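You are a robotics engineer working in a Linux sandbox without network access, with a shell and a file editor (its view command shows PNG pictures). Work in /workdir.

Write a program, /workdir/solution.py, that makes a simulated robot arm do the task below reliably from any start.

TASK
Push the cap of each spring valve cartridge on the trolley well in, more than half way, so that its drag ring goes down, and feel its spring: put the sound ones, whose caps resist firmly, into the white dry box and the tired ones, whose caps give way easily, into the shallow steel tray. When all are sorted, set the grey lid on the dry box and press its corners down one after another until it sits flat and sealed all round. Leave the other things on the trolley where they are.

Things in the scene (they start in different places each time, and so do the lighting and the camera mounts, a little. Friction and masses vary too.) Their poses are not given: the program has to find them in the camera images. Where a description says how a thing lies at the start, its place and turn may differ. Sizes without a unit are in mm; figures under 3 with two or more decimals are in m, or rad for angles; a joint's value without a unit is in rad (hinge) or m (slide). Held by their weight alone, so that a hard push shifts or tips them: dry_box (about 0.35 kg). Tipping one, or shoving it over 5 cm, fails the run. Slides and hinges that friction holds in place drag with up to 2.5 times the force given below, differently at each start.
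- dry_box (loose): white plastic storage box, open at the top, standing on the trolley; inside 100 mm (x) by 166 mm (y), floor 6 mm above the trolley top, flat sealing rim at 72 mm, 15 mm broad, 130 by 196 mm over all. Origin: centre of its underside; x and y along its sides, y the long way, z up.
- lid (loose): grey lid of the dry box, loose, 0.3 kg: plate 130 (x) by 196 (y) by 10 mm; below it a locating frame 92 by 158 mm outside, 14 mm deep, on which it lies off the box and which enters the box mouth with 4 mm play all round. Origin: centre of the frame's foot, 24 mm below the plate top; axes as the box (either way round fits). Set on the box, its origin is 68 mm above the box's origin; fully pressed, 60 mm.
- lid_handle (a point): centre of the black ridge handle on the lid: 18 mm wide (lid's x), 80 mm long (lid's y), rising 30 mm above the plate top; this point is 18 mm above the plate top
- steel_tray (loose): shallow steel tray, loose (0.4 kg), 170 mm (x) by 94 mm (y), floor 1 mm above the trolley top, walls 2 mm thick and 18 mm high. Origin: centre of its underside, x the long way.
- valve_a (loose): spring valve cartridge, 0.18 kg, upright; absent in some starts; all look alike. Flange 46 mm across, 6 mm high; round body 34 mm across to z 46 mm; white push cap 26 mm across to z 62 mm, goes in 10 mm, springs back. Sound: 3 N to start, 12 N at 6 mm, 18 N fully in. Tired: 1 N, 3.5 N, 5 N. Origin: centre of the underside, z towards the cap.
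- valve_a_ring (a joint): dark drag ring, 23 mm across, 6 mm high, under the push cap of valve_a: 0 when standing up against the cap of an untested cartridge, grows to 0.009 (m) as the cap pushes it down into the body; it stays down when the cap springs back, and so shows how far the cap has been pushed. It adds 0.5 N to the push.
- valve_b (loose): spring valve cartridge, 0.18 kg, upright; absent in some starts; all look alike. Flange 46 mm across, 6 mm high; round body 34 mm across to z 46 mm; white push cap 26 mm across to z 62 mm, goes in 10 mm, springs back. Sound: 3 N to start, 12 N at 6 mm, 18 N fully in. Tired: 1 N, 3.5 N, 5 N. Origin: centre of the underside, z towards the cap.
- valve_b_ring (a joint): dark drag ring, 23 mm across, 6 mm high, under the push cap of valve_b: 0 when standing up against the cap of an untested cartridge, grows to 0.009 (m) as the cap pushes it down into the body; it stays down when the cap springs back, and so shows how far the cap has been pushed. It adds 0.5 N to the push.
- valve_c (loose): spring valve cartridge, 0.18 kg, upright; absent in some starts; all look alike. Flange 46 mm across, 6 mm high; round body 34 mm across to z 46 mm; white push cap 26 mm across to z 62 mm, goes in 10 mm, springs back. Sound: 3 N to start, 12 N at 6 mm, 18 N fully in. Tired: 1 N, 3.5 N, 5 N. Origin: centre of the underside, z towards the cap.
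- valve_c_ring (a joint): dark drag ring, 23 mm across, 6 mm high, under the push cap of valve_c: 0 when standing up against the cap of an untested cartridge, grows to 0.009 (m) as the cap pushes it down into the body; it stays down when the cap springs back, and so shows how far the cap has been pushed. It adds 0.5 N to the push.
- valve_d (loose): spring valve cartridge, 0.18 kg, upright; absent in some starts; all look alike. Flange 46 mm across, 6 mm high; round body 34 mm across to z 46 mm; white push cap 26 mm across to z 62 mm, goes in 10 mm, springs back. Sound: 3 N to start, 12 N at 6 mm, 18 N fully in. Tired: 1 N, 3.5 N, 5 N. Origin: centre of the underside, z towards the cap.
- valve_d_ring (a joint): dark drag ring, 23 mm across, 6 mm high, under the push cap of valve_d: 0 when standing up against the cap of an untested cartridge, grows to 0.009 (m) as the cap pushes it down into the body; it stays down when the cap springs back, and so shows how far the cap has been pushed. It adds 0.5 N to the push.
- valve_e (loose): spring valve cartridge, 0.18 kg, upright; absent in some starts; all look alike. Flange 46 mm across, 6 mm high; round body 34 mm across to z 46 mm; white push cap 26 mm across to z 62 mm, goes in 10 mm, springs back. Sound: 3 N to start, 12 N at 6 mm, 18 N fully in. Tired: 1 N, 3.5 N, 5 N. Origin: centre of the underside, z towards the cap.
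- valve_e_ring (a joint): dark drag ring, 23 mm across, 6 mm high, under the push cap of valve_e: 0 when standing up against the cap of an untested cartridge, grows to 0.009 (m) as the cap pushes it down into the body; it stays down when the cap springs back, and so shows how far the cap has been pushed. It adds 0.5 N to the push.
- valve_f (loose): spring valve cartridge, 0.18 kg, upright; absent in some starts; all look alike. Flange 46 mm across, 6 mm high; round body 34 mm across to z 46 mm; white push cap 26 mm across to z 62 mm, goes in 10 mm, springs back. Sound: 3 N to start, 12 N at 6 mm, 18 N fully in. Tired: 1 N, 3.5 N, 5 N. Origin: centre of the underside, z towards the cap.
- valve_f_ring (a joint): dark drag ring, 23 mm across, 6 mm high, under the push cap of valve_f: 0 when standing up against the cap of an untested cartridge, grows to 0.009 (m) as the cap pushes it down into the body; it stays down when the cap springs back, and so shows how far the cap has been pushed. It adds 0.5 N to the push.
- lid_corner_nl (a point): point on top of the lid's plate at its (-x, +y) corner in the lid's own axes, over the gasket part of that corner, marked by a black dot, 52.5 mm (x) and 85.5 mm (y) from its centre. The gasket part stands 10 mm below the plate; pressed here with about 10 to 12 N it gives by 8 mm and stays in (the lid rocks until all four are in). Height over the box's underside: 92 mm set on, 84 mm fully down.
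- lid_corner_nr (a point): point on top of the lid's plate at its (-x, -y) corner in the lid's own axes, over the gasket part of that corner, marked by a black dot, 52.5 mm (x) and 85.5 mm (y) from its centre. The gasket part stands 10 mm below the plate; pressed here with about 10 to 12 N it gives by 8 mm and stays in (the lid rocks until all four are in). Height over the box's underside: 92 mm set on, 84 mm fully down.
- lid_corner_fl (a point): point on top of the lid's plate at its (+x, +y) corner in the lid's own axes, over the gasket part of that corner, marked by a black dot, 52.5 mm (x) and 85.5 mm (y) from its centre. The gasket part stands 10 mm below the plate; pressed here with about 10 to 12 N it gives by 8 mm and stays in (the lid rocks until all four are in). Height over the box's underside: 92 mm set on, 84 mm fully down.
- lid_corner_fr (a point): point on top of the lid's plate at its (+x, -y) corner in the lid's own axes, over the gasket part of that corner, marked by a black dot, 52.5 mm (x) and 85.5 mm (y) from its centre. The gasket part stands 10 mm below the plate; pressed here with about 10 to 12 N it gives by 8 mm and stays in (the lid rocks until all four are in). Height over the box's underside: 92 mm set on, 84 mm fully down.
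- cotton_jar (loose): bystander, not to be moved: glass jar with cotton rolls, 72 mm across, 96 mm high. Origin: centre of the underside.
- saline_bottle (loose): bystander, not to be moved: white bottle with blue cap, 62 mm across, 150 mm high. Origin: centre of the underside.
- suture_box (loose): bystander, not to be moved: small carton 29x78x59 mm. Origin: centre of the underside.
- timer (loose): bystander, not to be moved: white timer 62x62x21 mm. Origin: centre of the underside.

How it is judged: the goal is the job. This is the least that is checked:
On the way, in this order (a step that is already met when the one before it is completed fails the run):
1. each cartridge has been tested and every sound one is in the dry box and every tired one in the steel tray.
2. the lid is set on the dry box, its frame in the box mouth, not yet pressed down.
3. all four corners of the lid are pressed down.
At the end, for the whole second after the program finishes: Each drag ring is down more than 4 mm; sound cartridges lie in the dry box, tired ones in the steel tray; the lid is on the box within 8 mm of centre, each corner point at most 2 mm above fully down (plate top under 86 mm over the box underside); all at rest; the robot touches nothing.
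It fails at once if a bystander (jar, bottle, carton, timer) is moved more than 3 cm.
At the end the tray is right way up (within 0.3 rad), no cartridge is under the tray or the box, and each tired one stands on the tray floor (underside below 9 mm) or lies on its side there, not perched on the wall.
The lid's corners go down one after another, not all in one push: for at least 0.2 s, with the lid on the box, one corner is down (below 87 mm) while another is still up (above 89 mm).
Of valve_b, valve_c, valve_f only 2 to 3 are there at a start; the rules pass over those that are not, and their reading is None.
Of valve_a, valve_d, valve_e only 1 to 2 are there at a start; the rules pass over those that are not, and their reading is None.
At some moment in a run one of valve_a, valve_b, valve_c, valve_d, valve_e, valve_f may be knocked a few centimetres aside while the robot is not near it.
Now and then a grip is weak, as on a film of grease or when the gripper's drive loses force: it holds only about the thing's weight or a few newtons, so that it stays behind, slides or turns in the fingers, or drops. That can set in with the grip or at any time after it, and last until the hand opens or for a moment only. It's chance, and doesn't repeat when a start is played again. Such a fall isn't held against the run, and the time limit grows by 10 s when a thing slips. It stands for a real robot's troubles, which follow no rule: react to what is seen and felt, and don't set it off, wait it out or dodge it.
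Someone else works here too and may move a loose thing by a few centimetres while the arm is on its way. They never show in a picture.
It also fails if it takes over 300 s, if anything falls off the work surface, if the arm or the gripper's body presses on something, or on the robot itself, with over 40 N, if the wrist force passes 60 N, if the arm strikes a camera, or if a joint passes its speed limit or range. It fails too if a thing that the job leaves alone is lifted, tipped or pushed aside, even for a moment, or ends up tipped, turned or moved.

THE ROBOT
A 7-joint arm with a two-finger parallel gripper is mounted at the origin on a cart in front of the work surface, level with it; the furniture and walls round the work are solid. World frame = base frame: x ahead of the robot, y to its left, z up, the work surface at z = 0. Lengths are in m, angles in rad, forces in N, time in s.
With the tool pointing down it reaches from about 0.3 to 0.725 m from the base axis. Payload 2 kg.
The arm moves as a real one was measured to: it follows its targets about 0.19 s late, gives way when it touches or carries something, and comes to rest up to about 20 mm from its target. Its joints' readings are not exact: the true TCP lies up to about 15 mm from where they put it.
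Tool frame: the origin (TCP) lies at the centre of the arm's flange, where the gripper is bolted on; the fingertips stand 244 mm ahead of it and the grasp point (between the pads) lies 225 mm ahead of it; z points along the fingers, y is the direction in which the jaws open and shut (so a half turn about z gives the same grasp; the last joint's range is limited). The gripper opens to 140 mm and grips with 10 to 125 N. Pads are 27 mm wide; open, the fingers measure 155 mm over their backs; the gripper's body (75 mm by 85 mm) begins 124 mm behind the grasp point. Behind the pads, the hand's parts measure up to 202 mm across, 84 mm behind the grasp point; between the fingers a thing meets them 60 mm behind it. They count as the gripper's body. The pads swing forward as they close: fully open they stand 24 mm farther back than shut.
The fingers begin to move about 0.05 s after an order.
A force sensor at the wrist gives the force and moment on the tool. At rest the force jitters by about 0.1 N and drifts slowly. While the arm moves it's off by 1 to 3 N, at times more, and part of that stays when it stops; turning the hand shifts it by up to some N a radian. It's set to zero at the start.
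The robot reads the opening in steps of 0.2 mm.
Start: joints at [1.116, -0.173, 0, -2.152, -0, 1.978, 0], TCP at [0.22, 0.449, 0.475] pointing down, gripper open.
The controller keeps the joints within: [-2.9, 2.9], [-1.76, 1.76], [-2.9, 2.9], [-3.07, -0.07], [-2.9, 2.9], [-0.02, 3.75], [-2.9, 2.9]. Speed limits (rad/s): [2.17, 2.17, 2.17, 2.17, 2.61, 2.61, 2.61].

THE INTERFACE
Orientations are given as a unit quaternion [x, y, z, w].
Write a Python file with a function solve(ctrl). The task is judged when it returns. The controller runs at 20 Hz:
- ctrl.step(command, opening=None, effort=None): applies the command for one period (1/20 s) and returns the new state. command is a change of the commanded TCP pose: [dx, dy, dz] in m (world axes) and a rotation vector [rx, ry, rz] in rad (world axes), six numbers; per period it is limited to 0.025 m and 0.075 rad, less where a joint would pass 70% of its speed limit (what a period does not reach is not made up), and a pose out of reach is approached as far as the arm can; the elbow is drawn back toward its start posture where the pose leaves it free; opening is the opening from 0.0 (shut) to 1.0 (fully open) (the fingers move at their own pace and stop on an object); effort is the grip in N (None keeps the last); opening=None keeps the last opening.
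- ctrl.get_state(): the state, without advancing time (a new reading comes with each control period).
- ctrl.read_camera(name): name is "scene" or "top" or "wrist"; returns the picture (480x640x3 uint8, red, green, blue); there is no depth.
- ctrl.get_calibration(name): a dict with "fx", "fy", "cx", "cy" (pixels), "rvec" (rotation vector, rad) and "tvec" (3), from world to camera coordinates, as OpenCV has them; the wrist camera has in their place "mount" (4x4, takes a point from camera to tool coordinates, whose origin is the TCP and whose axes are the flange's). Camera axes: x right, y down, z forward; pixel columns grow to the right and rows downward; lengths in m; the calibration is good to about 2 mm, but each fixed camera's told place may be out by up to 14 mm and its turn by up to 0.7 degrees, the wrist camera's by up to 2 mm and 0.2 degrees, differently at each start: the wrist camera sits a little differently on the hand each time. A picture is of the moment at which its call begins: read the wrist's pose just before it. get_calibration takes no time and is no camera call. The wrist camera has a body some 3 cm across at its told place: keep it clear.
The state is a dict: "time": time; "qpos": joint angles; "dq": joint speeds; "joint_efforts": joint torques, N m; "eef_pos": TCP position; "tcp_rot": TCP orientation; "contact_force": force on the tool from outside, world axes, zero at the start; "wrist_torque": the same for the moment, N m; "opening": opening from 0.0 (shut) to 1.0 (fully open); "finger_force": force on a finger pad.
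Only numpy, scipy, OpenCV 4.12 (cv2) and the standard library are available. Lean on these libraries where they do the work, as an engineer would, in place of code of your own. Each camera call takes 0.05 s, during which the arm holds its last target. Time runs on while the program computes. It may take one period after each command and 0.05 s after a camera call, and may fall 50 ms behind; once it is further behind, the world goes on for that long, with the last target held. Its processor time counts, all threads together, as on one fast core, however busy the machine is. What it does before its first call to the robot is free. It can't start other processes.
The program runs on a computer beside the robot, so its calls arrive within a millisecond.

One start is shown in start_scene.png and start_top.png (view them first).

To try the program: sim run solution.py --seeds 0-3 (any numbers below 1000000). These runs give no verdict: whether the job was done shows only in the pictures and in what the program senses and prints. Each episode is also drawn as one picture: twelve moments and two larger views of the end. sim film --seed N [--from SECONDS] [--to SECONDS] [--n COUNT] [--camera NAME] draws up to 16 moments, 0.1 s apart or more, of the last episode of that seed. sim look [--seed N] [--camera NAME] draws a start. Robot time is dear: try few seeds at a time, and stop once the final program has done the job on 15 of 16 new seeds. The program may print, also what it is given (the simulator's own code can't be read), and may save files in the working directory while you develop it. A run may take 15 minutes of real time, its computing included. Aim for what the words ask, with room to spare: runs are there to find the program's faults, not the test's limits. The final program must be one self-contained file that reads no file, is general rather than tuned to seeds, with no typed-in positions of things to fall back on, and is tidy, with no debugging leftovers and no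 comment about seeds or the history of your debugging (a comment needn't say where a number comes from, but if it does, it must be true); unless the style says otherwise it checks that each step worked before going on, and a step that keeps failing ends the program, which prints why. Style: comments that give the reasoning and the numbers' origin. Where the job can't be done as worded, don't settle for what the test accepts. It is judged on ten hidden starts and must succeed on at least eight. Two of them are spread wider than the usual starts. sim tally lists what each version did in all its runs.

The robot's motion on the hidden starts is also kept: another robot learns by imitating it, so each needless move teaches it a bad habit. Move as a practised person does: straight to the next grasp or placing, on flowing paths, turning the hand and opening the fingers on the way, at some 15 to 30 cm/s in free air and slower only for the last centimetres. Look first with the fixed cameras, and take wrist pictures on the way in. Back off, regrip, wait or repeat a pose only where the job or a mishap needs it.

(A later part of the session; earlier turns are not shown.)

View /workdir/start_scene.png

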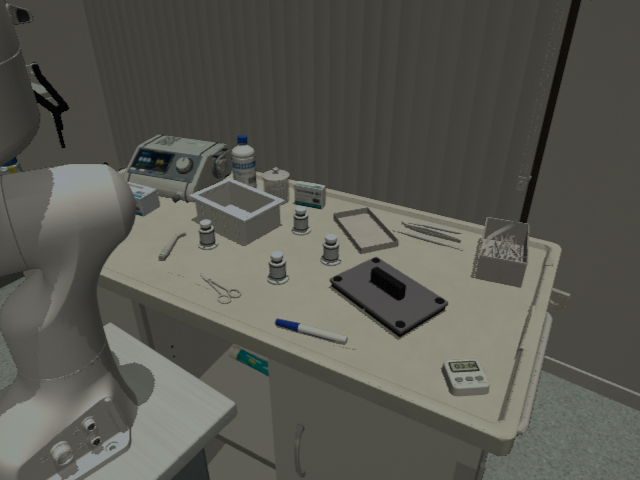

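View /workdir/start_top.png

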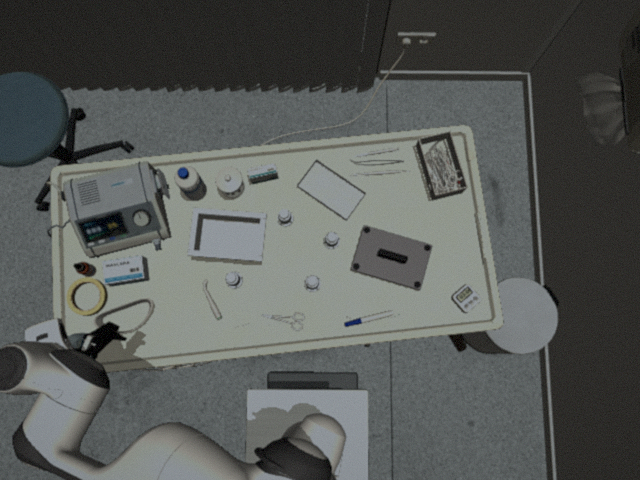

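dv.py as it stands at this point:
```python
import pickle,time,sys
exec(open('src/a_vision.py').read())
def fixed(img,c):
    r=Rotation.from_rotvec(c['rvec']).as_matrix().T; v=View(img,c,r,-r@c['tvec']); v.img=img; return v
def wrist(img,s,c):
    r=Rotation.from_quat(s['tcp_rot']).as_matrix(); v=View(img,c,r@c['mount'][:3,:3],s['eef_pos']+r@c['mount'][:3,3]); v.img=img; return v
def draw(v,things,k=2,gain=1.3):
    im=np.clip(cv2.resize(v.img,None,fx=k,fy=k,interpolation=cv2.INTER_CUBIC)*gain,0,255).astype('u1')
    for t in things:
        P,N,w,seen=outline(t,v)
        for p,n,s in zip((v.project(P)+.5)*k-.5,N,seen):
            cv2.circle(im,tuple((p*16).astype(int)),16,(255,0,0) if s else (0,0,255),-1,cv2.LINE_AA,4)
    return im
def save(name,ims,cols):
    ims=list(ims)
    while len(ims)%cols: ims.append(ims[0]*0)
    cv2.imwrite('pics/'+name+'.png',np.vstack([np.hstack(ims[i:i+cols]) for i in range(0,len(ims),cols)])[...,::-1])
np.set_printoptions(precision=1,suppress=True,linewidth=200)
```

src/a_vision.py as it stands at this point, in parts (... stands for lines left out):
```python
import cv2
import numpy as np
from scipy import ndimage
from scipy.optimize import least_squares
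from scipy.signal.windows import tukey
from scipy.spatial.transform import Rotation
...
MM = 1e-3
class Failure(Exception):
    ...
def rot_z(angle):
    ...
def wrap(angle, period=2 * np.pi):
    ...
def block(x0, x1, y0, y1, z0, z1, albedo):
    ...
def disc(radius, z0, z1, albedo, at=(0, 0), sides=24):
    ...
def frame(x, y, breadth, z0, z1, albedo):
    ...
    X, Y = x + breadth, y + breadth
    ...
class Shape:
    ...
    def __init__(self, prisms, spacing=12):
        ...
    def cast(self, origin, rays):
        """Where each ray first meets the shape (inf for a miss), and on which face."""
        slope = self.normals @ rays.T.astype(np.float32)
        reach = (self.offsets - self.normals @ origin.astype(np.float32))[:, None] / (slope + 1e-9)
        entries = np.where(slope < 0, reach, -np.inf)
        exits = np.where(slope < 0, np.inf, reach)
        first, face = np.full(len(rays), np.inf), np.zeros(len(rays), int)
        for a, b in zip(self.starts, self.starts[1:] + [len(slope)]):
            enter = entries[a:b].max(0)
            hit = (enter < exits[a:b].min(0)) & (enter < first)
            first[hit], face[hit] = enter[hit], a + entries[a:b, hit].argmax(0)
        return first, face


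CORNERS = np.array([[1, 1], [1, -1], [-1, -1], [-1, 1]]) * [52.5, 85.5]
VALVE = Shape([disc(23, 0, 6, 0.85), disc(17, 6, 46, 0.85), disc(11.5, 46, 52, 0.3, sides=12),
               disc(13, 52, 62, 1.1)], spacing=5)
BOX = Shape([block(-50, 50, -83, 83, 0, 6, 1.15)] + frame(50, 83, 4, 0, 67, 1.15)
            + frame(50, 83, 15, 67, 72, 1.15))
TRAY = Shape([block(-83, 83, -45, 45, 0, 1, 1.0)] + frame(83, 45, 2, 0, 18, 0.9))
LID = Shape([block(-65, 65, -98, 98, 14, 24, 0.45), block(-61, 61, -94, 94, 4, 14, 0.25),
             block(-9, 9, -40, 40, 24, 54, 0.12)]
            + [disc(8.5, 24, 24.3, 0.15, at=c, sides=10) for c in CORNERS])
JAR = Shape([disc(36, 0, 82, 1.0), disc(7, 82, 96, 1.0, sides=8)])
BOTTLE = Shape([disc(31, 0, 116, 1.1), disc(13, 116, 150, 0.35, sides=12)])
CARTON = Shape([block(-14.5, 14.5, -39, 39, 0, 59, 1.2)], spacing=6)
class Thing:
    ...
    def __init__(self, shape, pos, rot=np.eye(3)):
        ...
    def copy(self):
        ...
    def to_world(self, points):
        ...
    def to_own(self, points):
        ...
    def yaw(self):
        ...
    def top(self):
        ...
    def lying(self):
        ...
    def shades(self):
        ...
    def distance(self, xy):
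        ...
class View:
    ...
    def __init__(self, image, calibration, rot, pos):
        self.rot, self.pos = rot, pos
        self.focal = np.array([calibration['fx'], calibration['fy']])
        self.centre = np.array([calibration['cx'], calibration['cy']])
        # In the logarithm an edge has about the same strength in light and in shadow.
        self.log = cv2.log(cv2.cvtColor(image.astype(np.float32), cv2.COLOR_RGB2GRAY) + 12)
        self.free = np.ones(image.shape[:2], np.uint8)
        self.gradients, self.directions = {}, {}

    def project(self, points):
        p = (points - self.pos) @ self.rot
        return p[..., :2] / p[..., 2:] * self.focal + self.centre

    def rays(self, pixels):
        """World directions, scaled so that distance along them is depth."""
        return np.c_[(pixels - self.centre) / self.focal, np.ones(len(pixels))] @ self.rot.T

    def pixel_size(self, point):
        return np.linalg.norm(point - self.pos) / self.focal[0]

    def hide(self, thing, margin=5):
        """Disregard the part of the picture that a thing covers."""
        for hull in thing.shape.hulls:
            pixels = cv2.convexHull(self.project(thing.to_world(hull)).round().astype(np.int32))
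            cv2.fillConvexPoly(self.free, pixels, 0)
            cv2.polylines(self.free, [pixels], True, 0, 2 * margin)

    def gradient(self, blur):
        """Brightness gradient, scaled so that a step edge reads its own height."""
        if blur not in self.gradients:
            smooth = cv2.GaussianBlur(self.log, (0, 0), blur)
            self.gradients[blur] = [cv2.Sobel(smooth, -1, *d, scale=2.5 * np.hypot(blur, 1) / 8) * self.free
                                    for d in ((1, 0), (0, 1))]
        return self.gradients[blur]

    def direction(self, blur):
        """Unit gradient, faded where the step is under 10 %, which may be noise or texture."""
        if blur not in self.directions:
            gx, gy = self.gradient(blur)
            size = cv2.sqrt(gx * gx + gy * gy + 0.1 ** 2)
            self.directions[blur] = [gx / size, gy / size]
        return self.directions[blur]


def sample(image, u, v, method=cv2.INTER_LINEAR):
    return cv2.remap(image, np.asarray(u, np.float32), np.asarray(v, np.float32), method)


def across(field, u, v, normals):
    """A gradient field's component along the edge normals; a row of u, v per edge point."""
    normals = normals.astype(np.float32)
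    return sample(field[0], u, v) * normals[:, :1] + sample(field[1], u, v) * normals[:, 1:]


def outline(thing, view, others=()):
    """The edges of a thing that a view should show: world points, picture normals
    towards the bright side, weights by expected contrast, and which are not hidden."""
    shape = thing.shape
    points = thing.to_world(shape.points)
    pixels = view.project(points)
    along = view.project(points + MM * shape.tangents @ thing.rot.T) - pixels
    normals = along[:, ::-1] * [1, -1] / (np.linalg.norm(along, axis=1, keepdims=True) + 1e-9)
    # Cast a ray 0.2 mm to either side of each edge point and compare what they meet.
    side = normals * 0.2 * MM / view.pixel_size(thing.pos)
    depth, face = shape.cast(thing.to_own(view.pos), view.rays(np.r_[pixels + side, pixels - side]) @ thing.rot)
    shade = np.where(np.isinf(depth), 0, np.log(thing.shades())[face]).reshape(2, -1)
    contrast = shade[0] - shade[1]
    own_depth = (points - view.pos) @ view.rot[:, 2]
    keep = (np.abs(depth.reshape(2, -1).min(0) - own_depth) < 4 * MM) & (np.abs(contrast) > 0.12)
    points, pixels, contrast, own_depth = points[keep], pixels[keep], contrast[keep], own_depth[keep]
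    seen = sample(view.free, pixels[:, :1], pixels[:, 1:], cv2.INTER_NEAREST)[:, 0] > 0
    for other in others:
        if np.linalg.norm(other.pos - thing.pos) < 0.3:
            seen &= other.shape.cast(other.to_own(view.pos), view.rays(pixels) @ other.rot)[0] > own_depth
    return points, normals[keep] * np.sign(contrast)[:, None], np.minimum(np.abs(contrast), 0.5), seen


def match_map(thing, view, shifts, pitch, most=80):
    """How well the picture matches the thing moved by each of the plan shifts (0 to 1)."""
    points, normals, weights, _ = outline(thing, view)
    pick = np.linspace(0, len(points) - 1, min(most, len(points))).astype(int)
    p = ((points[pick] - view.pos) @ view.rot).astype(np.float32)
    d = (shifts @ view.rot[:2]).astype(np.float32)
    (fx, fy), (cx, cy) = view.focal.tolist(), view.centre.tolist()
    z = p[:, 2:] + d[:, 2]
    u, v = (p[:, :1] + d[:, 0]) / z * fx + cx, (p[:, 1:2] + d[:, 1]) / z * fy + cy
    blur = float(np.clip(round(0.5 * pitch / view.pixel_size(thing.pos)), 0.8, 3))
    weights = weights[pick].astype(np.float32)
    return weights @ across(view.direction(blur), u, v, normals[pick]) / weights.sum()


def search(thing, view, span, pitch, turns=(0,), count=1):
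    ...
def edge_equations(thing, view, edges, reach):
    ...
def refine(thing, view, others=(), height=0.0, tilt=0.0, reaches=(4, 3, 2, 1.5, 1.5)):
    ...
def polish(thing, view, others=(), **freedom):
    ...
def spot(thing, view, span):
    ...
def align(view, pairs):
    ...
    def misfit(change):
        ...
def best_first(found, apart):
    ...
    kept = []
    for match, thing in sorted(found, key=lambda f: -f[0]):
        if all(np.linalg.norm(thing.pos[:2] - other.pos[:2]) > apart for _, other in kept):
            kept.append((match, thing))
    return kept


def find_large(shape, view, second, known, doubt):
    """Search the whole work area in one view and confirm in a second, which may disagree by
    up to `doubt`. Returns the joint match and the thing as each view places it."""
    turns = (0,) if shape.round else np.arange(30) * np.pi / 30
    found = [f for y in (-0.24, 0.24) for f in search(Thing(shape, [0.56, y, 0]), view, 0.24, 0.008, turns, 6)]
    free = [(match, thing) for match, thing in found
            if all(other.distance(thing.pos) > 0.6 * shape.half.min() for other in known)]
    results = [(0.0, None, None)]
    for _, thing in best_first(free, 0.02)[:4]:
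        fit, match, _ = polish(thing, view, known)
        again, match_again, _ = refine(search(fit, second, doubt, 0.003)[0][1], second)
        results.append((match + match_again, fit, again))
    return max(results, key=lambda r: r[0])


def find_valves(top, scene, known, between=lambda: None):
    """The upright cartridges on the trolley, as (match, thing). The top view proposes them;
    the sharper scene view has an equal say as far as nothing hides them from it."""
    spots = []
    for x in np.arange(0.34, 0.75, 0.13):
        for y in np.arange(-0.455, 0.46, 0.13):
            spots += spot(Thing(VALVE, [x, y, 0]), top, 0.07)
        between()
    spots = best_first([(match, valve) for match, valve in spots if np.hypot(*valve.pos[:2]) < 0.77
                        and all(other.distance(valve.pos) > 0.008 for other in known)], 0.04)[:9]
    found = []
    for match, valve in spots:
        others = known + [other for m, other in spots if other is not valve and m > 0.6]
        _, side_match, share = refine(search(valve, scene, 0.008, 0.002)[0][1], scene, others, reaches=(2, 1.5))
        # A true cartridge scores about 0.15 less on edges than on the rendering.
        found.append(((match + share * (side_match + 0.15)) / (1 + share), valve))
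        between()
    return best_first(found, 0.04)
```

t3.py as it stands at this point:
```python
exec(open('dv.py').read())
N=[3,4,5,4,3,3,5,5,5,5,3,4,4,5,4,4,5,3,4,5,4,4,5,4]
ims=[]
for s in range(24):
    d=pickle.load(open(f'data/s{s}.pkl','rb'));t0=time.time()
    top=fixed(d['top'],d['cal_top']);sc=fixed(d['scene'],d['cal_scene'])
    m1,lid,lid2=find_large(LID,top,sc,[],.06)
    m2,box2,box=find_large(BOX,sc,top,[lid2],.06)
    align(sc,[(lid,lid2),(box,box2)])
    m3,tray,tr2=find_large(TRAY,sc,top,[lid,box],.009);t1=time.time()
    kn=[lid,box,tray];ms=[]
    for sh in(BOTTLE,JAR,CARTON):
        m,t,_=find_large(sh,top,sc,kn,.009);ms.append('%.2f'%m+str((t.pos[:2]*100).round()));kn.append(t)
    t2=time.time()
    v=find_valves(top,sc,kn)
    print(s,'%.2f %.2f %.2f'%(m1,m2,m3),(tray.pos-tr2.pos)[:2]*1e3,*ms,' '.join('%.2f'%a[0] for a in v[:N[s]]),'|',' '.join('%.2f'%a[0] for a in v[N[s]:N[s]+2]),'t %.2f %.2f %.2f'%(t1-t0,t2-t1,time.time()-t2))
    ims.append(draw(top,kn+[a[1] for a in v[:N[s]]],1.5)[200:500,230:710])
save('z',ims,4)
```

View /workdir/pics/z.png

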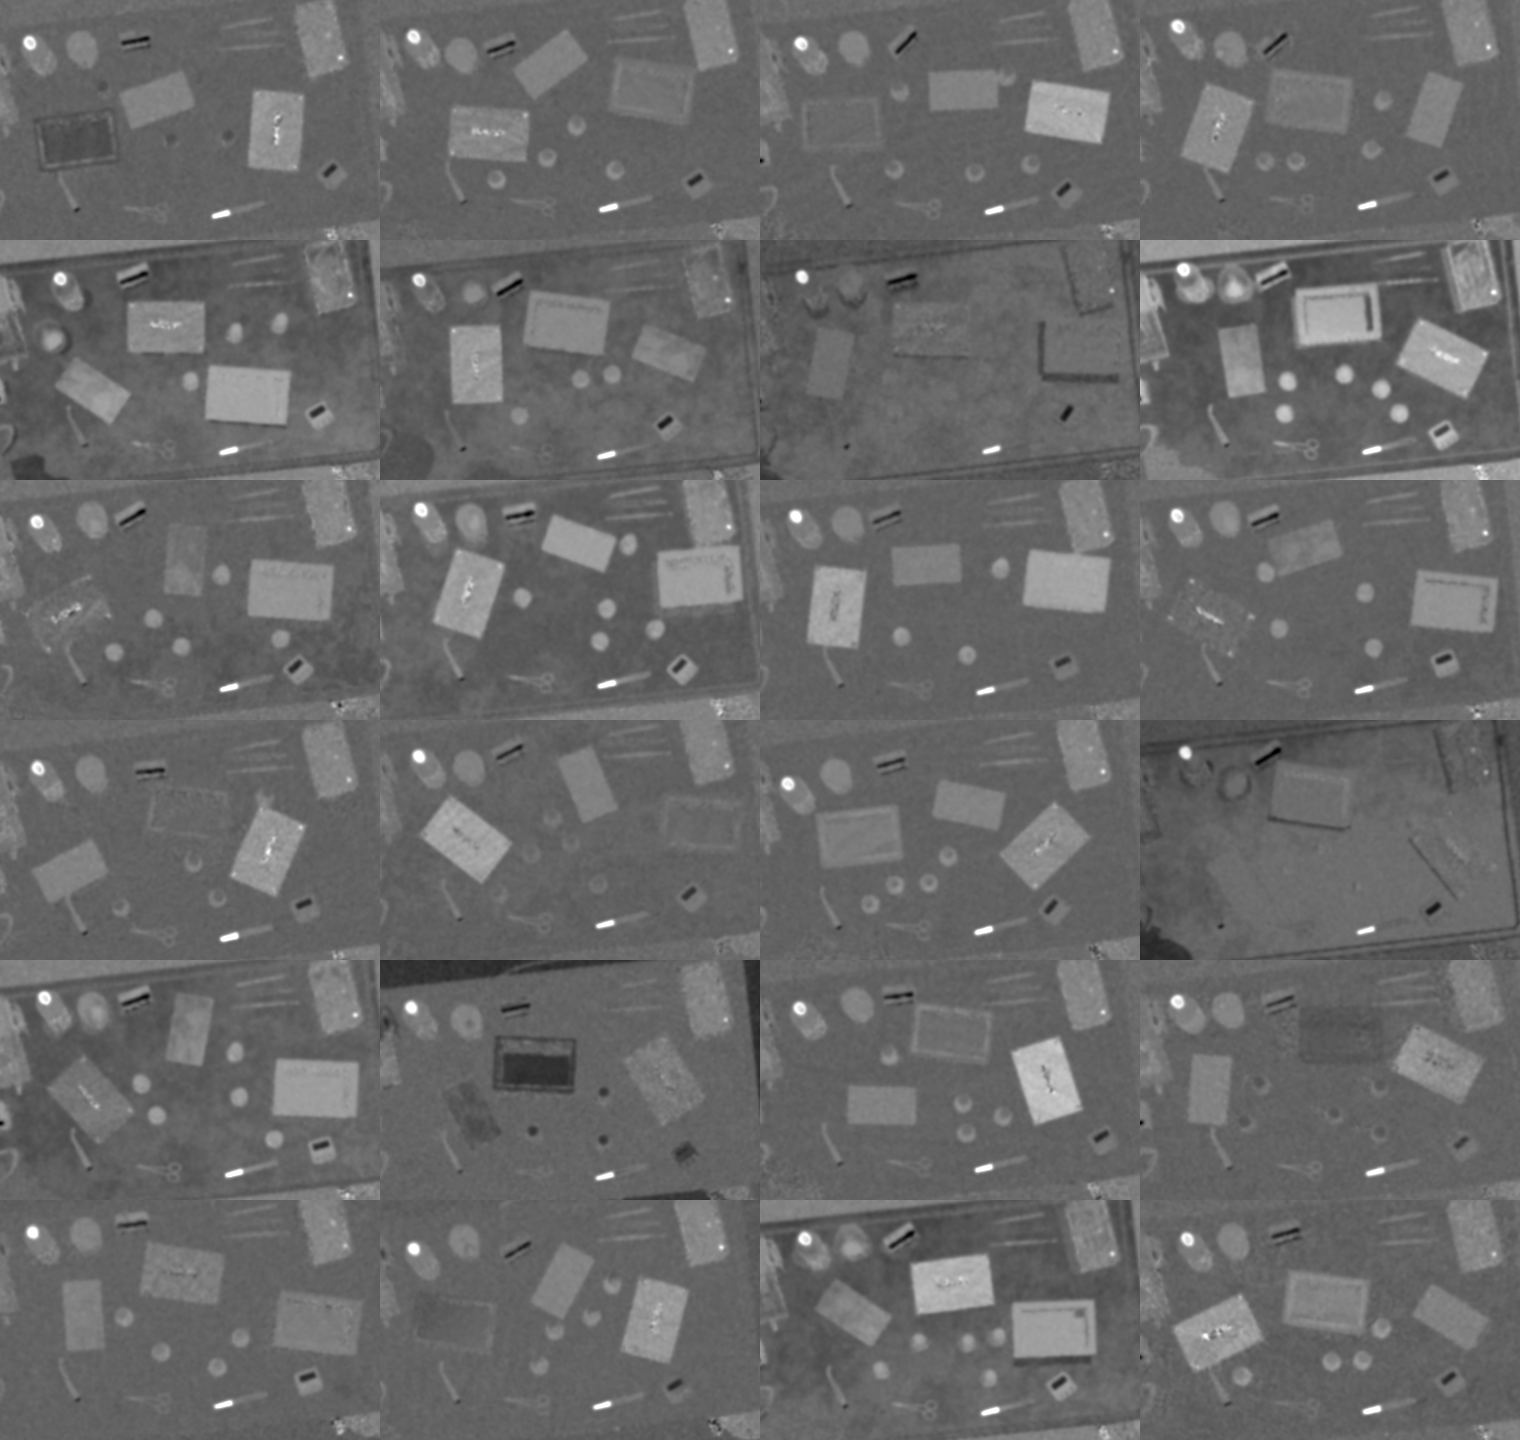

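```bash
cd /workdir; python3 - <<'E'
s=open('src/a_vision.py').read()
def rep(a,b):
    global s
    assert a in s,a
    s=s.replace(a,b)
rep('''        # In the logarithm an edge''','''        self.image = image
        # In the logarithm an edge''')
rep('''    def project(self, points):''','''    def tinted(self):
        """The same view with whatever is less green than the trolley made darker. Under a low
        lamp the steel tray differs from the trolley by little else than its hue."""
        view = copy.copy(self)
        colours = cv2.log(self.image.astype(np.float32) + 12)
        green = cv2.transform(colours, np.array([[-1, 2, -1]], np.float32))
        view.log, view.gradients, view.directions = self.log + 2.5 * cv2.GaussianBlur(green, (0, 0), 1.3), {}, {}
        return view

    def project(self, points):''')
s="import copy\n\n"+s
a=s.index("    def gradient(self");b=s.index("def outline")
s=s[:a]+'''    def gradient(self, blur):
        """Brightness gradient (two channels), scaled so that a step edge reads its own height."""
        if blur not in self.gradients:
            smooth = cv2.GaussianBlur(self.log, (0, 0), blur)
            scale = 2.5 * np.hypot(blur, 1) / 8
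            self.gradients[blur] = cv2.merge([cv2.Sobel(smooth, -1, *d, scale=scale) * self.free
                                              for d in ((1, 0), (0, 1))])
        return self.gradients[blur]

    def direction(self, blur):
        """Unit gradient, faded where the step is under 10 %, which may be noise or texture."""
        if blur not in self.directions:
            gx, gy = cv2.split(self.gradient(blur))
            size = cv2.sqrt(gx * gx + gy * gy + 0.1 ** 2)
            self.directions[blur] = cv2.merge([gx / size, gy / size])
        return self.directions[blur]


def sample(image, u, v, method=cv2.INTER_LINEAR):
    return cv2.remap(image, np.asarray(u, np.float32), np.asarray(v, np.float32), method)


def across(field, u, v, normals):
    """A gradient field's component along the edge normals; a row of u, v per edge point."""
    return (sample(field, u, v) * normals[:, None]).sum(-1)


'''+s[b:]
rep('''    weights = weights[pick].astype(np.float32)
    return weights @ across(view.direction(blur), u, v, normals[pick]) / weights.sum()''','''    # As complex numbers, all the dot products and their weighted sum are one matrix product.
    wanted = (weights[pick] / weights[pick].sum() * (normals[pick] @ [1, -1j])).astype(np.complex64)
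    return (wanted @ sample(view.direction(blur), u, v, cv2.INTER_NEAREST).view(np.complex64)[..., 0]).real''')
rep("Shape([block(-83, 83, -45, 45, 0, 1, 1.0)] + frame(83, 45, 2, 0, 18, 0.9))","Shape([block(-83, 83, -45, 45, 0, 1, 0.85)] + frame(83, 45, 2, 0, 18, 0.8))")
a=s.index("def find_large");b=s.index("def find_valves")
s=s[:a]+'''def find_large(shape, views, known, doubt, both=False):
    """Search the whole work area in the first view (or in both) and confirm in the other, which
    may disagree by up to `doubt`. Returns the joint match and the thing as each view places it."""
    turns = (0,) if shape.round else np.arange(30) * np.pi / 30
    results = [(0.0, None, None)]
    for order in (1, -1)[:1 + both]:
        view, second = views[::order]
        found = [f for y in (-0.22, 0.22) for f in search(Thing(shape, [0.57, y, 0]), view, 0.22, 0.008, turns, 8)]
        free = [(match, thing) for match, thing in found if np.hypot(*thing.pos[:2]) < 0.8
                and all(other.distance(thing.pos) > 0.7 * shape.half.min() for other in known)]
        for _, thing in best_first(free, 0.02)[:4]:
            fit, match, _ = polish(thing, view, known)
            again, match_again, _ = refine(search(fit, second, doubt, 0.003)[0][1], second)
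            results.append((match + match_again, *(fit, again)[::order]))
    return max(results, key=lambda r: r[0])


'''+s[b:]
open('src/a_vision.py','w').write(s)
E
cat > t3.py <<'E'
exec(open('dv.py').read())
N=[3,4,5,4,3,3,5,5,5,5,3,4,4,5,4,4,5,3,4,5,4,4,5,4]
ims=[]
for s in range(24):
    d=pickle.load(open(f'data/s{s}.pkl','rb'));t0=time.time()
    top=fixed(d['top'],d['cal_top']);sc=fixed(d['scene'],d['cal_scene'])
    m1,lid,lid2=find_large(LID,(top,sc),[],.06)
    m2,box2,box=find_large(BOX,(sc,top),[lid2],.06)
    align(sc,[(lid,lid2),(box,box2)]);tt=(top.tinted(),sc.tinted())
    m3,tray,tr2=find_large(TRAY,tt,[lid,box],.012,True);t1=time.time()
    kn=[lid,box,tray];ms=[]
    v=find_valves(top,sc,kn);t2=time.time();kn+=[a[1] for a in v if a[0]>.55]
    for sh,vs in((BOTTLE,tt),(JAR,(top,sc)),(CARTON,(top,sc))):
        m,t,_=find_large(sh,vs,kn,.009);ms.append('%.2f'%m+str((t.pos[:2]*100).round()));kn.append(t)
    print(s,'%.2f %.2f %.2f'%(m1,m2,m3),(tray.pos-tr2.pos)[:2]*1e3,*ms,' '.join('%.2f'%a[0] for a in v[:N[s]]),'|',' '.join('%.2f'%a[0] for a in v[N[s]:N[s]+2]),'t %.2f %.2f %.2f'%(t1-t0,t2-t1,time.time()-t2))
    ims.append(draw(top,kn,1.5)[200:500,230:710])
save('z',ims,4)
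E
OMP_NUM_THREADS=1 python3 t3.py
```

View /workdir/pics/z.png

```text
0 1.16 1.15 1.48 [-1.8  1. ] 1.07[69. 34.] 1.24[71. 24.] 1.39[ 67. -36.] 0.72 0.70 0.67 |  t 1.38 0.11 0.31
1 1.11 1.21 1.58 [-1.3 -1.2] 1.03[71. 33.] 1.36[70. 24.] 1.38[72. 14.] 0.70 0.70 0.68 0.68 | 0.44 t 1.31 0.12 0.30
2 1.30 1.32 1.49 [-2.2  0.6] 0.95[69. 31.] 1.31[72. 20.] 1.63[73.  9.] 0.82 0.79 0.78 0.76 0.75 | 0.45 t 1.30 0.12 0.31
3 1.24 1.22 1.15 [-2.6 -9.3] 0.53[ 70. -36.] 0.94[71. 21.] 1.05[61. 41.] 0.72 0.68 0.65 0.63 |  t 1.27 0.11 0.30
4 1.20 1.55 1.12 [-1.4  1.8] 1.21[70. 27.] 1.17[60. 32.] 1.37[75. 12.] 0.83 0.81 0.68 | 0.49 0.43 t 1.28 0.12 0.32
5 1.08 1.55 1.50 [-0.7  3.9] 1.29[70. 32.] 1.31[71. 21.] 1.35[ 67. -37.] 0.78 0.76 0.72 | 0.47 0.47 t 1.31 0.13 0.35
6 1.39 1.16 1.62 [ 0.2 -1.7] 1.17[71. 31.] 1.44[73. 22.] 1.30[74. 10.] 0.81 0.80 0.79 0.76 0.75 | 0.44 0.42 t 1.37 0.12 0.34
7 1.42 1.62 1.21 [ 0.4 -1. ] 1.22[72. 31.] 1.35[73. 20.] 1.14[ 69. -38.] 0.80 0.77 0.77 0.75 0.75 | 0.47 0.42 t 1.42 0.12 0.29
8 1.26 1.19 1.35 [ 0.3 -3.7] 1.24[70. 32.] 1.49[73. 21.] 1.53[75. 12.] 0.79 0.78 0.78 0.78 0.74 | 0.48 0.43 t 1.30 0.11 0.28
9 1.23 1.16 1.51 [-5.7 -3.8] 1.15[72. 31.] 1.43[73. 21.] 1.05[61. 41.] 0.81 0.76 0.75 0.73 0.72 | 0.49 0.43 t 1.40 0.12 0.30
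10 1.21 1.26 1.54 [-1.6 -4.6] 1.11[71. 33.] 1.35[72. 22.] 1.36[75. 13.] 0.78 0.77 0.74 |  t 1.44 0.11 0.32
11 1.19 1.36 1.66 [-2.  -1.6] 1.21[71. 32.] 1.16[74. 23.] 1.44[74. 14.] 0.83 0.81 0.80 0.78 | 0.45 0.42 t 1.24 0.11 0.32
12 1.33 1.18 0.94 [8.7 6.2] 1.15[68. 32.] 1.32[70. 21.] 1.03[57. 40.] 0.71 0.65 0.63 0.62 | 0.42 t 1.26 0.11 0.32
13 1.13 1.23 1.36 [-2.  -1.7] 1.12[71. 32.] 1.42[71. 22.] 1.54[76. 13.] 0.80 0.78 0.78 0.76 0.74 |  t 1.31 0.12 0.31
14 1.38 1.29 1.58 [-3.7 -4.2] 0.88[65. 34.] 1.18[69. 25.] 1.42[73. 12.] 0.76 0.76 0.74 0.73 | 0.38 t 1.27 0.11 0.31
15 1.57 1.61 1.39 [-2.4 -0.6] 1.14[72. 30.] 1.43[68. 21.] 1.31[ 69. -37.] 0.81 0.79 0.77 0.75 | 0.45 t 1.31 0.10 0.28
16 1.27 1.29 1.28 [-0.5 -4.9] 1.23[71. 30.] 1.46[71. 21.] 1.52[74. 11.] 0.83 0.79 0.78 0.78 0.76 | 0.44 t 1.22 0.12 0.30
17 1.18 1.06 1.41 [0.6 1.1] 1.07[68. 34.] 1.23[68. 23.] 1.24[ 67. -37.] 0.74 0.72 0.72 |  t 1.14 0.10 0.28
18 1.18 1.63 1.38 [-2.4 -1.5] 1.15[68. 32.] 1.21[72. 20.] 1.26[ 69. -36.] 0.79 0.78 0.78 0.76 | 0.47 t 1.13 0.10 0.30
19 1.35 1.14 0.97 [5.1 5. ] 0.48[72. 26.] 0.63[ 71. -33.] 0.90[58. 39.] 0.63 0.61 0.61 0.55 0.51 |  t 1.23 0.09 0.26
20 1.46 1.25 1.41 [-0.5 -2.7] 1.09[72. 33.] 1.45[74. 23.] 1.36[78. 13.] 0.78 0.77 0.74 0.71 |  t 1.25 0.10 0.31
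21 1.08 1.40 1.23 [ 0.1 -1.7] 1.03[68. 33.] 1.33[73. 23.] 1.49[72. 11.] 0.79 0.79 0.76 0.70 | 0.46 0.45 t 1.36 0.11 0.32
22 1.24 1.17 1.32 [-3.9  4.7] 1.26[71. 30.] 1.37[73. 21.] 1.55[74. 10.] 0.79 0.77 0.76 0.75 0.74 | 0.51 0.42 t 1.41 0.13 0.33
23 1.19 1.39 1.40 [-1.1 -2.5] 1.11[70. 30.] 1.18[73. 21.] 1.23[76.  8.] 0.70 0.64 0.62 0.60 | 0.35 t 1.32 0.11 0.32
```

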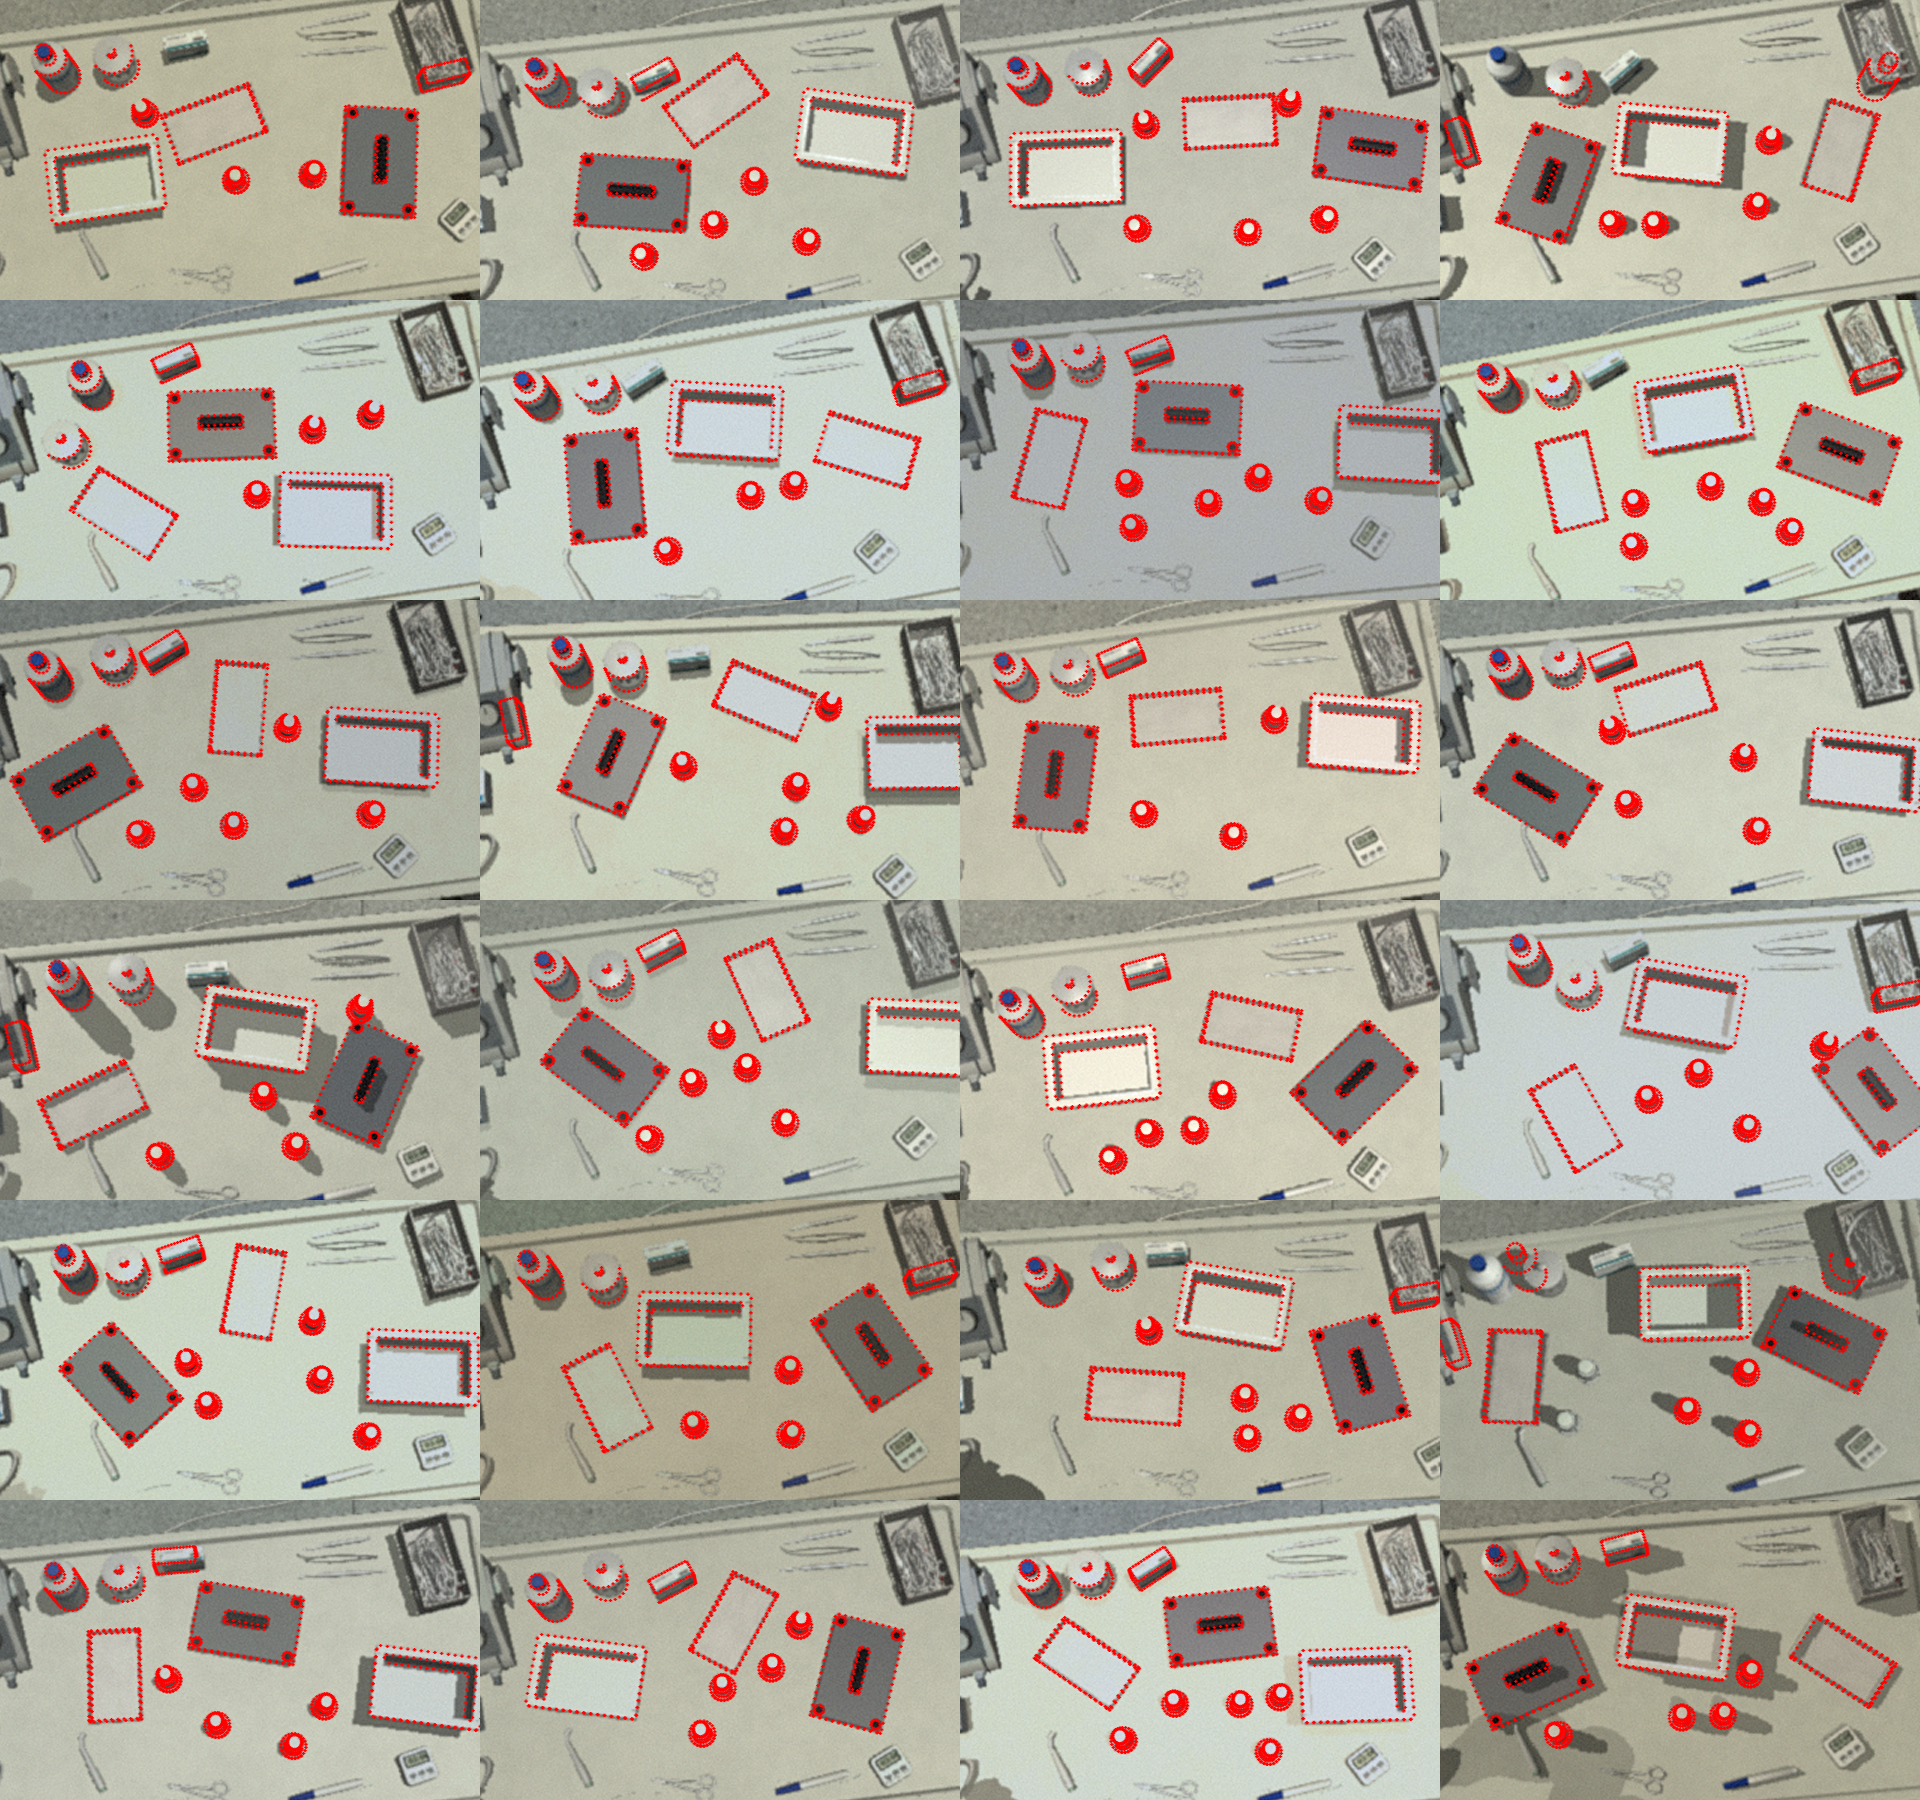

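```bash
cd /workdir; python3 - <<'E'
s=open('src/a_vision.py').read()
def rep(a,b):
    global s
    assert a in s,a
    s=s.replace(a,b)
rep('''    def hide(self, thing, margin=5):
        """Disregard the part of the picture that a thing covers."""
        for hull in thing.shape.hulls:
            pixels = cv2.convexHull(self.project(thing.to_world(hull)).round().astype(np.int32))
            cv2.fillConvexPoly(self.free, pixels, 0)
            cv2.polylines(self.free, [pixels], True, 0, 2 * margin)
''','''    def hide(self, points):
        """Disregard the part of the picture that the points' hull covers, with a margin."""
        pixels = cv2.convexHull(self.project(points).round().astype(np.int32))
        cv2.fillConvexPoly(self.free, pixels, 0)
        cv2.polylines(self.free, [pixels], True, 0, 10)
''')
rep("results = [(0.0, None, None)]","results = []")
rep("return max(results, key=lambda r: r[0])","return sorted(results, key=lambda r: -r[0])")
rep("Returns the joint match and the thing as each view places it.","Returns, best first, (joint match, thing in either view).")
rep("search(valve, scene, 0.008, 0.002)","search(valve, scene, 0.012, 0.002)")
open('src/a_vision.py','w').write(s)
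E
cat > src/b_arm.py <<'E'


# ------------------------------------------------------------------ the arm
PERIOD = 0.05
FINGERS = 0.244                     # flange to fingertips
STROKE = 0.14                       # full opening
DOWN = np.diag([1.0, -1.0, -1.0])   # tool axes when it points down with no turn
SPEED, TURN_RATE, ACCELERATION = 0.27, 1.1, 0.8


def braking_speed(distance, top):
    """The speed from which a smooth stop just ends at the goal, at most `top`."""
    soft = ACCELERATION / 9
    return min(top, np.sqrt(2 * ACCELERATION * abs(distance) + soft ** 2) - soft)


class Arm:
    """Leads the point between the fingertips along a reference (x, y, z, yaw), tool down.
    Joint friction leaves the arm millimetres off its target, so the error is fed back."""

    def __init__(self, ctrl):
        self.ctrl = ctrl
        self.mount = ctrl.get_calibration('wrist')
        self.read(ctrl.get_state())
        self.sent_pos, self.sent_rot, self.sent_time = self.flange, self.rot, self.time
        self.ref, self.velocity = np.r_[self.tip, self.yaw], np.zeros(4)
        self.recent = [self.ref] * 6
        self.trim = np.zeros(6)
        self.opening, self.effort = STROKE, 40
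        self.touching = False

    def read(self, state):
        self.time, self.flange = state['time'], np.array(state['eef_pos'])
        self.rot = Rotation.from_quat(state['tcp_rot']).as_matrix()
        self.tip = self.flange + FINGERS * self.rot[:, 2]
        bearing = np.arctan2(self.flange[1], self.flange[0])
        self.yaw = bearing + wrap(np.arctan2(self.rot[1, 0], self.rot[0, 0]) - bearing)
        self.force = np.array(state['contact_force'])
        self.gap, self.squeeze = state['opening'] * STROKE, state['finger_force']

    def tick(self, law=lambda: np.zeros(4)):
        """One control period. `law` gives the velocity wanted of the reference."""
        self.read(self.ctrl.get_state())
        missed = min(5, round((self.time - self.sent_time) / PERIOD))
        self.recent = (self.recent + [self.ref] * missed)[-6:]
        # A period lost to a picture is made up for, so that the arm does not falter.
        for _ in range(1 + min(missed, 1)):
            change = law() - self.velocity
            size = max(np.linalg.norm(change[:2]), abs(change[3]) * SPEED / TURN_RATE)
            limit = 1.3 * ACCELERATION * PERIOD
            change[[0, 1, 3]] *= min(1, limit / (size + 1e-9))
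            change[2] = np.clip(change[2], -limit, limit)
            self.velocity = self.velocity + change
            self.ref = self.ref + self.velocity * PERIOD
        # The arm follows 0.19 s late: compare it with the references of about that age.
        due = np.average(self.recent, 0, [1, 2, 3, 3, 1, 0])
        error = np.r_[due[:3] - self.tip, Rotation.from_matrix(rot_z(due[3]) @ DOWN @ self.rot.T).as_rotvec()]
        if self.touching:
            error[2] = 0
        self.trim += 3.5 * PERIOD * np.clip(error, -np.repeat([0.006, 0.03], 3), np.repeat([0.006, 0.03], 3))
        self.trim = np.clip(self.trim, -np.repeat([0.025, 0.1], 3), np.repeat([0.025, 0.1], 3))
        push = self.trim + 0.3 * error
        rot = Rotation.from_rotvec(push[3:]).as_matrix() @ rot_z(self.ref[3]) @ DOWN
        shift = self.ref[:3] + push[:3] - FINGERS * rot[:, 2] - self.sent_pos
        turn = Rotation.from_matrix(rot @ self.sent_rot.T).as_rotvec()
        # Stay under the controller's limits per period: what it cuts off would be lost.
        scale = 1 / max(1, np.linalg.norm(shift) / 0.021, np.linalg.norm(turn) / 0.065)
        self.sent_pos = self.sent_pos + scale * shift
        self.sent_rot = Rotation.from_rotvec(scale * turn).as_matrix() @ self.sent_rot
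        self.read(self.ctrl.step(scale * np.r_[shift, turn], self.opening / STROKE, self.effort))
        self.sent_time, self.recent = self.time, self.recent[1:] + [self.ref]

    def towards(self, goal, across=SPEED, vertical=SPEED):
        """Reference velocity that ends at the goal, the turn finishing with the sideways move."""
        gap = goal - self.ref
        distance = max(np.linalg.norm(gap[:2]), abs(gap[3]) * SPEED / TURN_RATE) + 1e-9
        velocity = gap / distance * braking_speed(distance, across)
        velocity[2] = np.sign(gap[2]) * braking_speed(gap[2], vertical)
        return velocity

    def hand(self):
        return Thing(None, self.flange, self.rot)

    def look(self):
        """A wrist picture, with the fingers masked out."""
        self.read(self.ctrl.get_state())
        mount = self.mount['mount']
        view = View(self.ctrl.read_camera('wrist'), self.mount, self.rot @ mount[:3, :3],
                    self.flange + self.rot @ mount[:3, 3])
        inner = self.gap / 2 / MM
        # Pad, knuckle and links of one finger as (half width, y, z) in tool axes, mm.
        for part in ([(14, inner, 244), (14, inner + 8, 244), (14, inner, 175), (14, inner + 10, 175)],
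                     [(14, inner, 203), (14, inner + 17, 203), (14, inner, 160), (14, inner + 17, 160)],
                     [(15, inner, 175), (15, inner + 36, 180), (20, 8, 90), (20, 62, 90)]):
            for side in (1, -1):
                view.hide(self.hand().to_world(MM * np.array([(s * x, side * y, z) for x, y, z in part
                                                              for s in (1, -1)])))
        return view
E
cat > ex2.py <<'E'
import pickle,time
exec(open('/workdir/src/a_vision.py').read()); exec(open('/workdir/src/b_arm.py').read())
class Rec:
    def __init__(s,c): s.c=c; s.log=[]; s.pics=[]; s.get_state=c.get_state; s.get_calibration=c.get_calibration; s.arm=None
    def step(s,*a):
        r=s.c.step(*a); s.log.append(dict(r,ref=s.arm.ref.copy(),trim=s.arm.trim.copy(),cmd=a)); return r
    def read_camera(s,n):
        st=s.c.get_state(); im=s.c.read_camera(n); s.pics.append((n,st,im)); return im
def solve(c):
    np.set_printoptions(precision=1,suppress=True,linewidth=200)
    c=Rec(c); arm=c.arm=Arm(c)
    def fx(n):
        k=c.get_calibration(n); r=Rotation.from_rotvec(k['rvec']).as_matrix().T; return View(c.read_camera(n),k,r,-r@k['tvec'])
    top,sc=fx('top'),fx('scene')
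    _,lid,lid2=find_large(LID,(top,sc),[],.06)[0]; _,box2,box=find_large(BOX,(sc,top),[lid2],.06)[0]
    align(sc,[(lid,lid2),(box,box2)]); vs=[v for m,v in find_valves(top,sc,[lid,box]) if m>.6]
    print('t',c.get_state()['time'])
    def go(goal,th=None,hold=4):
        n=0;i=0
        while n<hold:
            arm.tick(lambda:arm.towards(goal())); i+=1
            if np.abs(goal()-arm.ref).max()<.001:n+=1
            if th is not None and i%5==0 and np.linalg.norm(arm.tip[:2]-th.pos[:2])<.2:
                v=arm.look(); t=time.process_time()
                f,m,sh=refine(search(th,v,.05,.003,(0,) if th.shape.round else (-.04,0,.04))[0][1],v,height=.008,tilt=0 if th.shape.round else .01,reaches=(5,4,3,2,2,2))
                print('%.2f'%arm.time,arm.tip*1e3,f.pos*1e3,'%.3f %.2f %.2f %.3f'%(f.yaw,m,sh,time.process_time()-t),f.rot[:2,2]*1e3)
                if m>.35 and sh>.35: th.pos,th.rot=f.pos,f.rot
    for v in sorted(vs,key=lambda v:-v.pos[1]):
        arm.opening=.055; print('valve')
        go(lambda:np.r_[v.pos[:2],.10,1.57],v); arm.opening=0
        go(lambda:np.r_[v.pos[:2],v.pos[2]+.072,1.57],None,3); f0=arm.force[2]; arm.touching=True
        while arm.force[2]-f0<22 and arm.ref[2]>v.pos[2]+.01: arm.tick(lambda:np.array([0,0,-.03,0]))
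        for _ in range(4): arm.tick()
        go(lambda:np.r_[v.pos[:2],v.pos[2]+.07,1.57],None,1); arm.touching=False;arm.opening=.055
        go(lambda:np.r_[v.pos[:2],.10,1.57],v,1)
    print('box')
    for dy in(.05,-.05): go(lambda:np.r_[box.pos[:2]+[0,dy],.11,1.57],box,10)
    print('lid'); go(lambda:np.r_[lid.pos[:2],.11,1.57],lid,10); go(lambda:np.r_[lid.pos[:2],.08,.3],lid,10)
    pickle.dump(dict(log=c.log,pics=c.pics,cal={n:c.get_calibration(n) for n in('top','scene','wrist')}),open('data/ex2.pkl','wb'))
E
sim run ex2.py --seeds 1; python3 - <<'E'
exec(open('dv.py').read())
d=pickle.load(open('data/ex2.pkl','rb'))
for l in d['log'][25:290]:
    r=Rotation.from_quat(l['tcp_rot']).as_matrix();tip=l['eef_pos']+.244*r[:,2]
    print('%.2f'%l['time'],l['ref'][:3]*1e3,tip*1e3,r[:2,2]*1e3,l['contact_force'],l['trim']*1e3,'%.0f'%(l['opening']*140))
E
```

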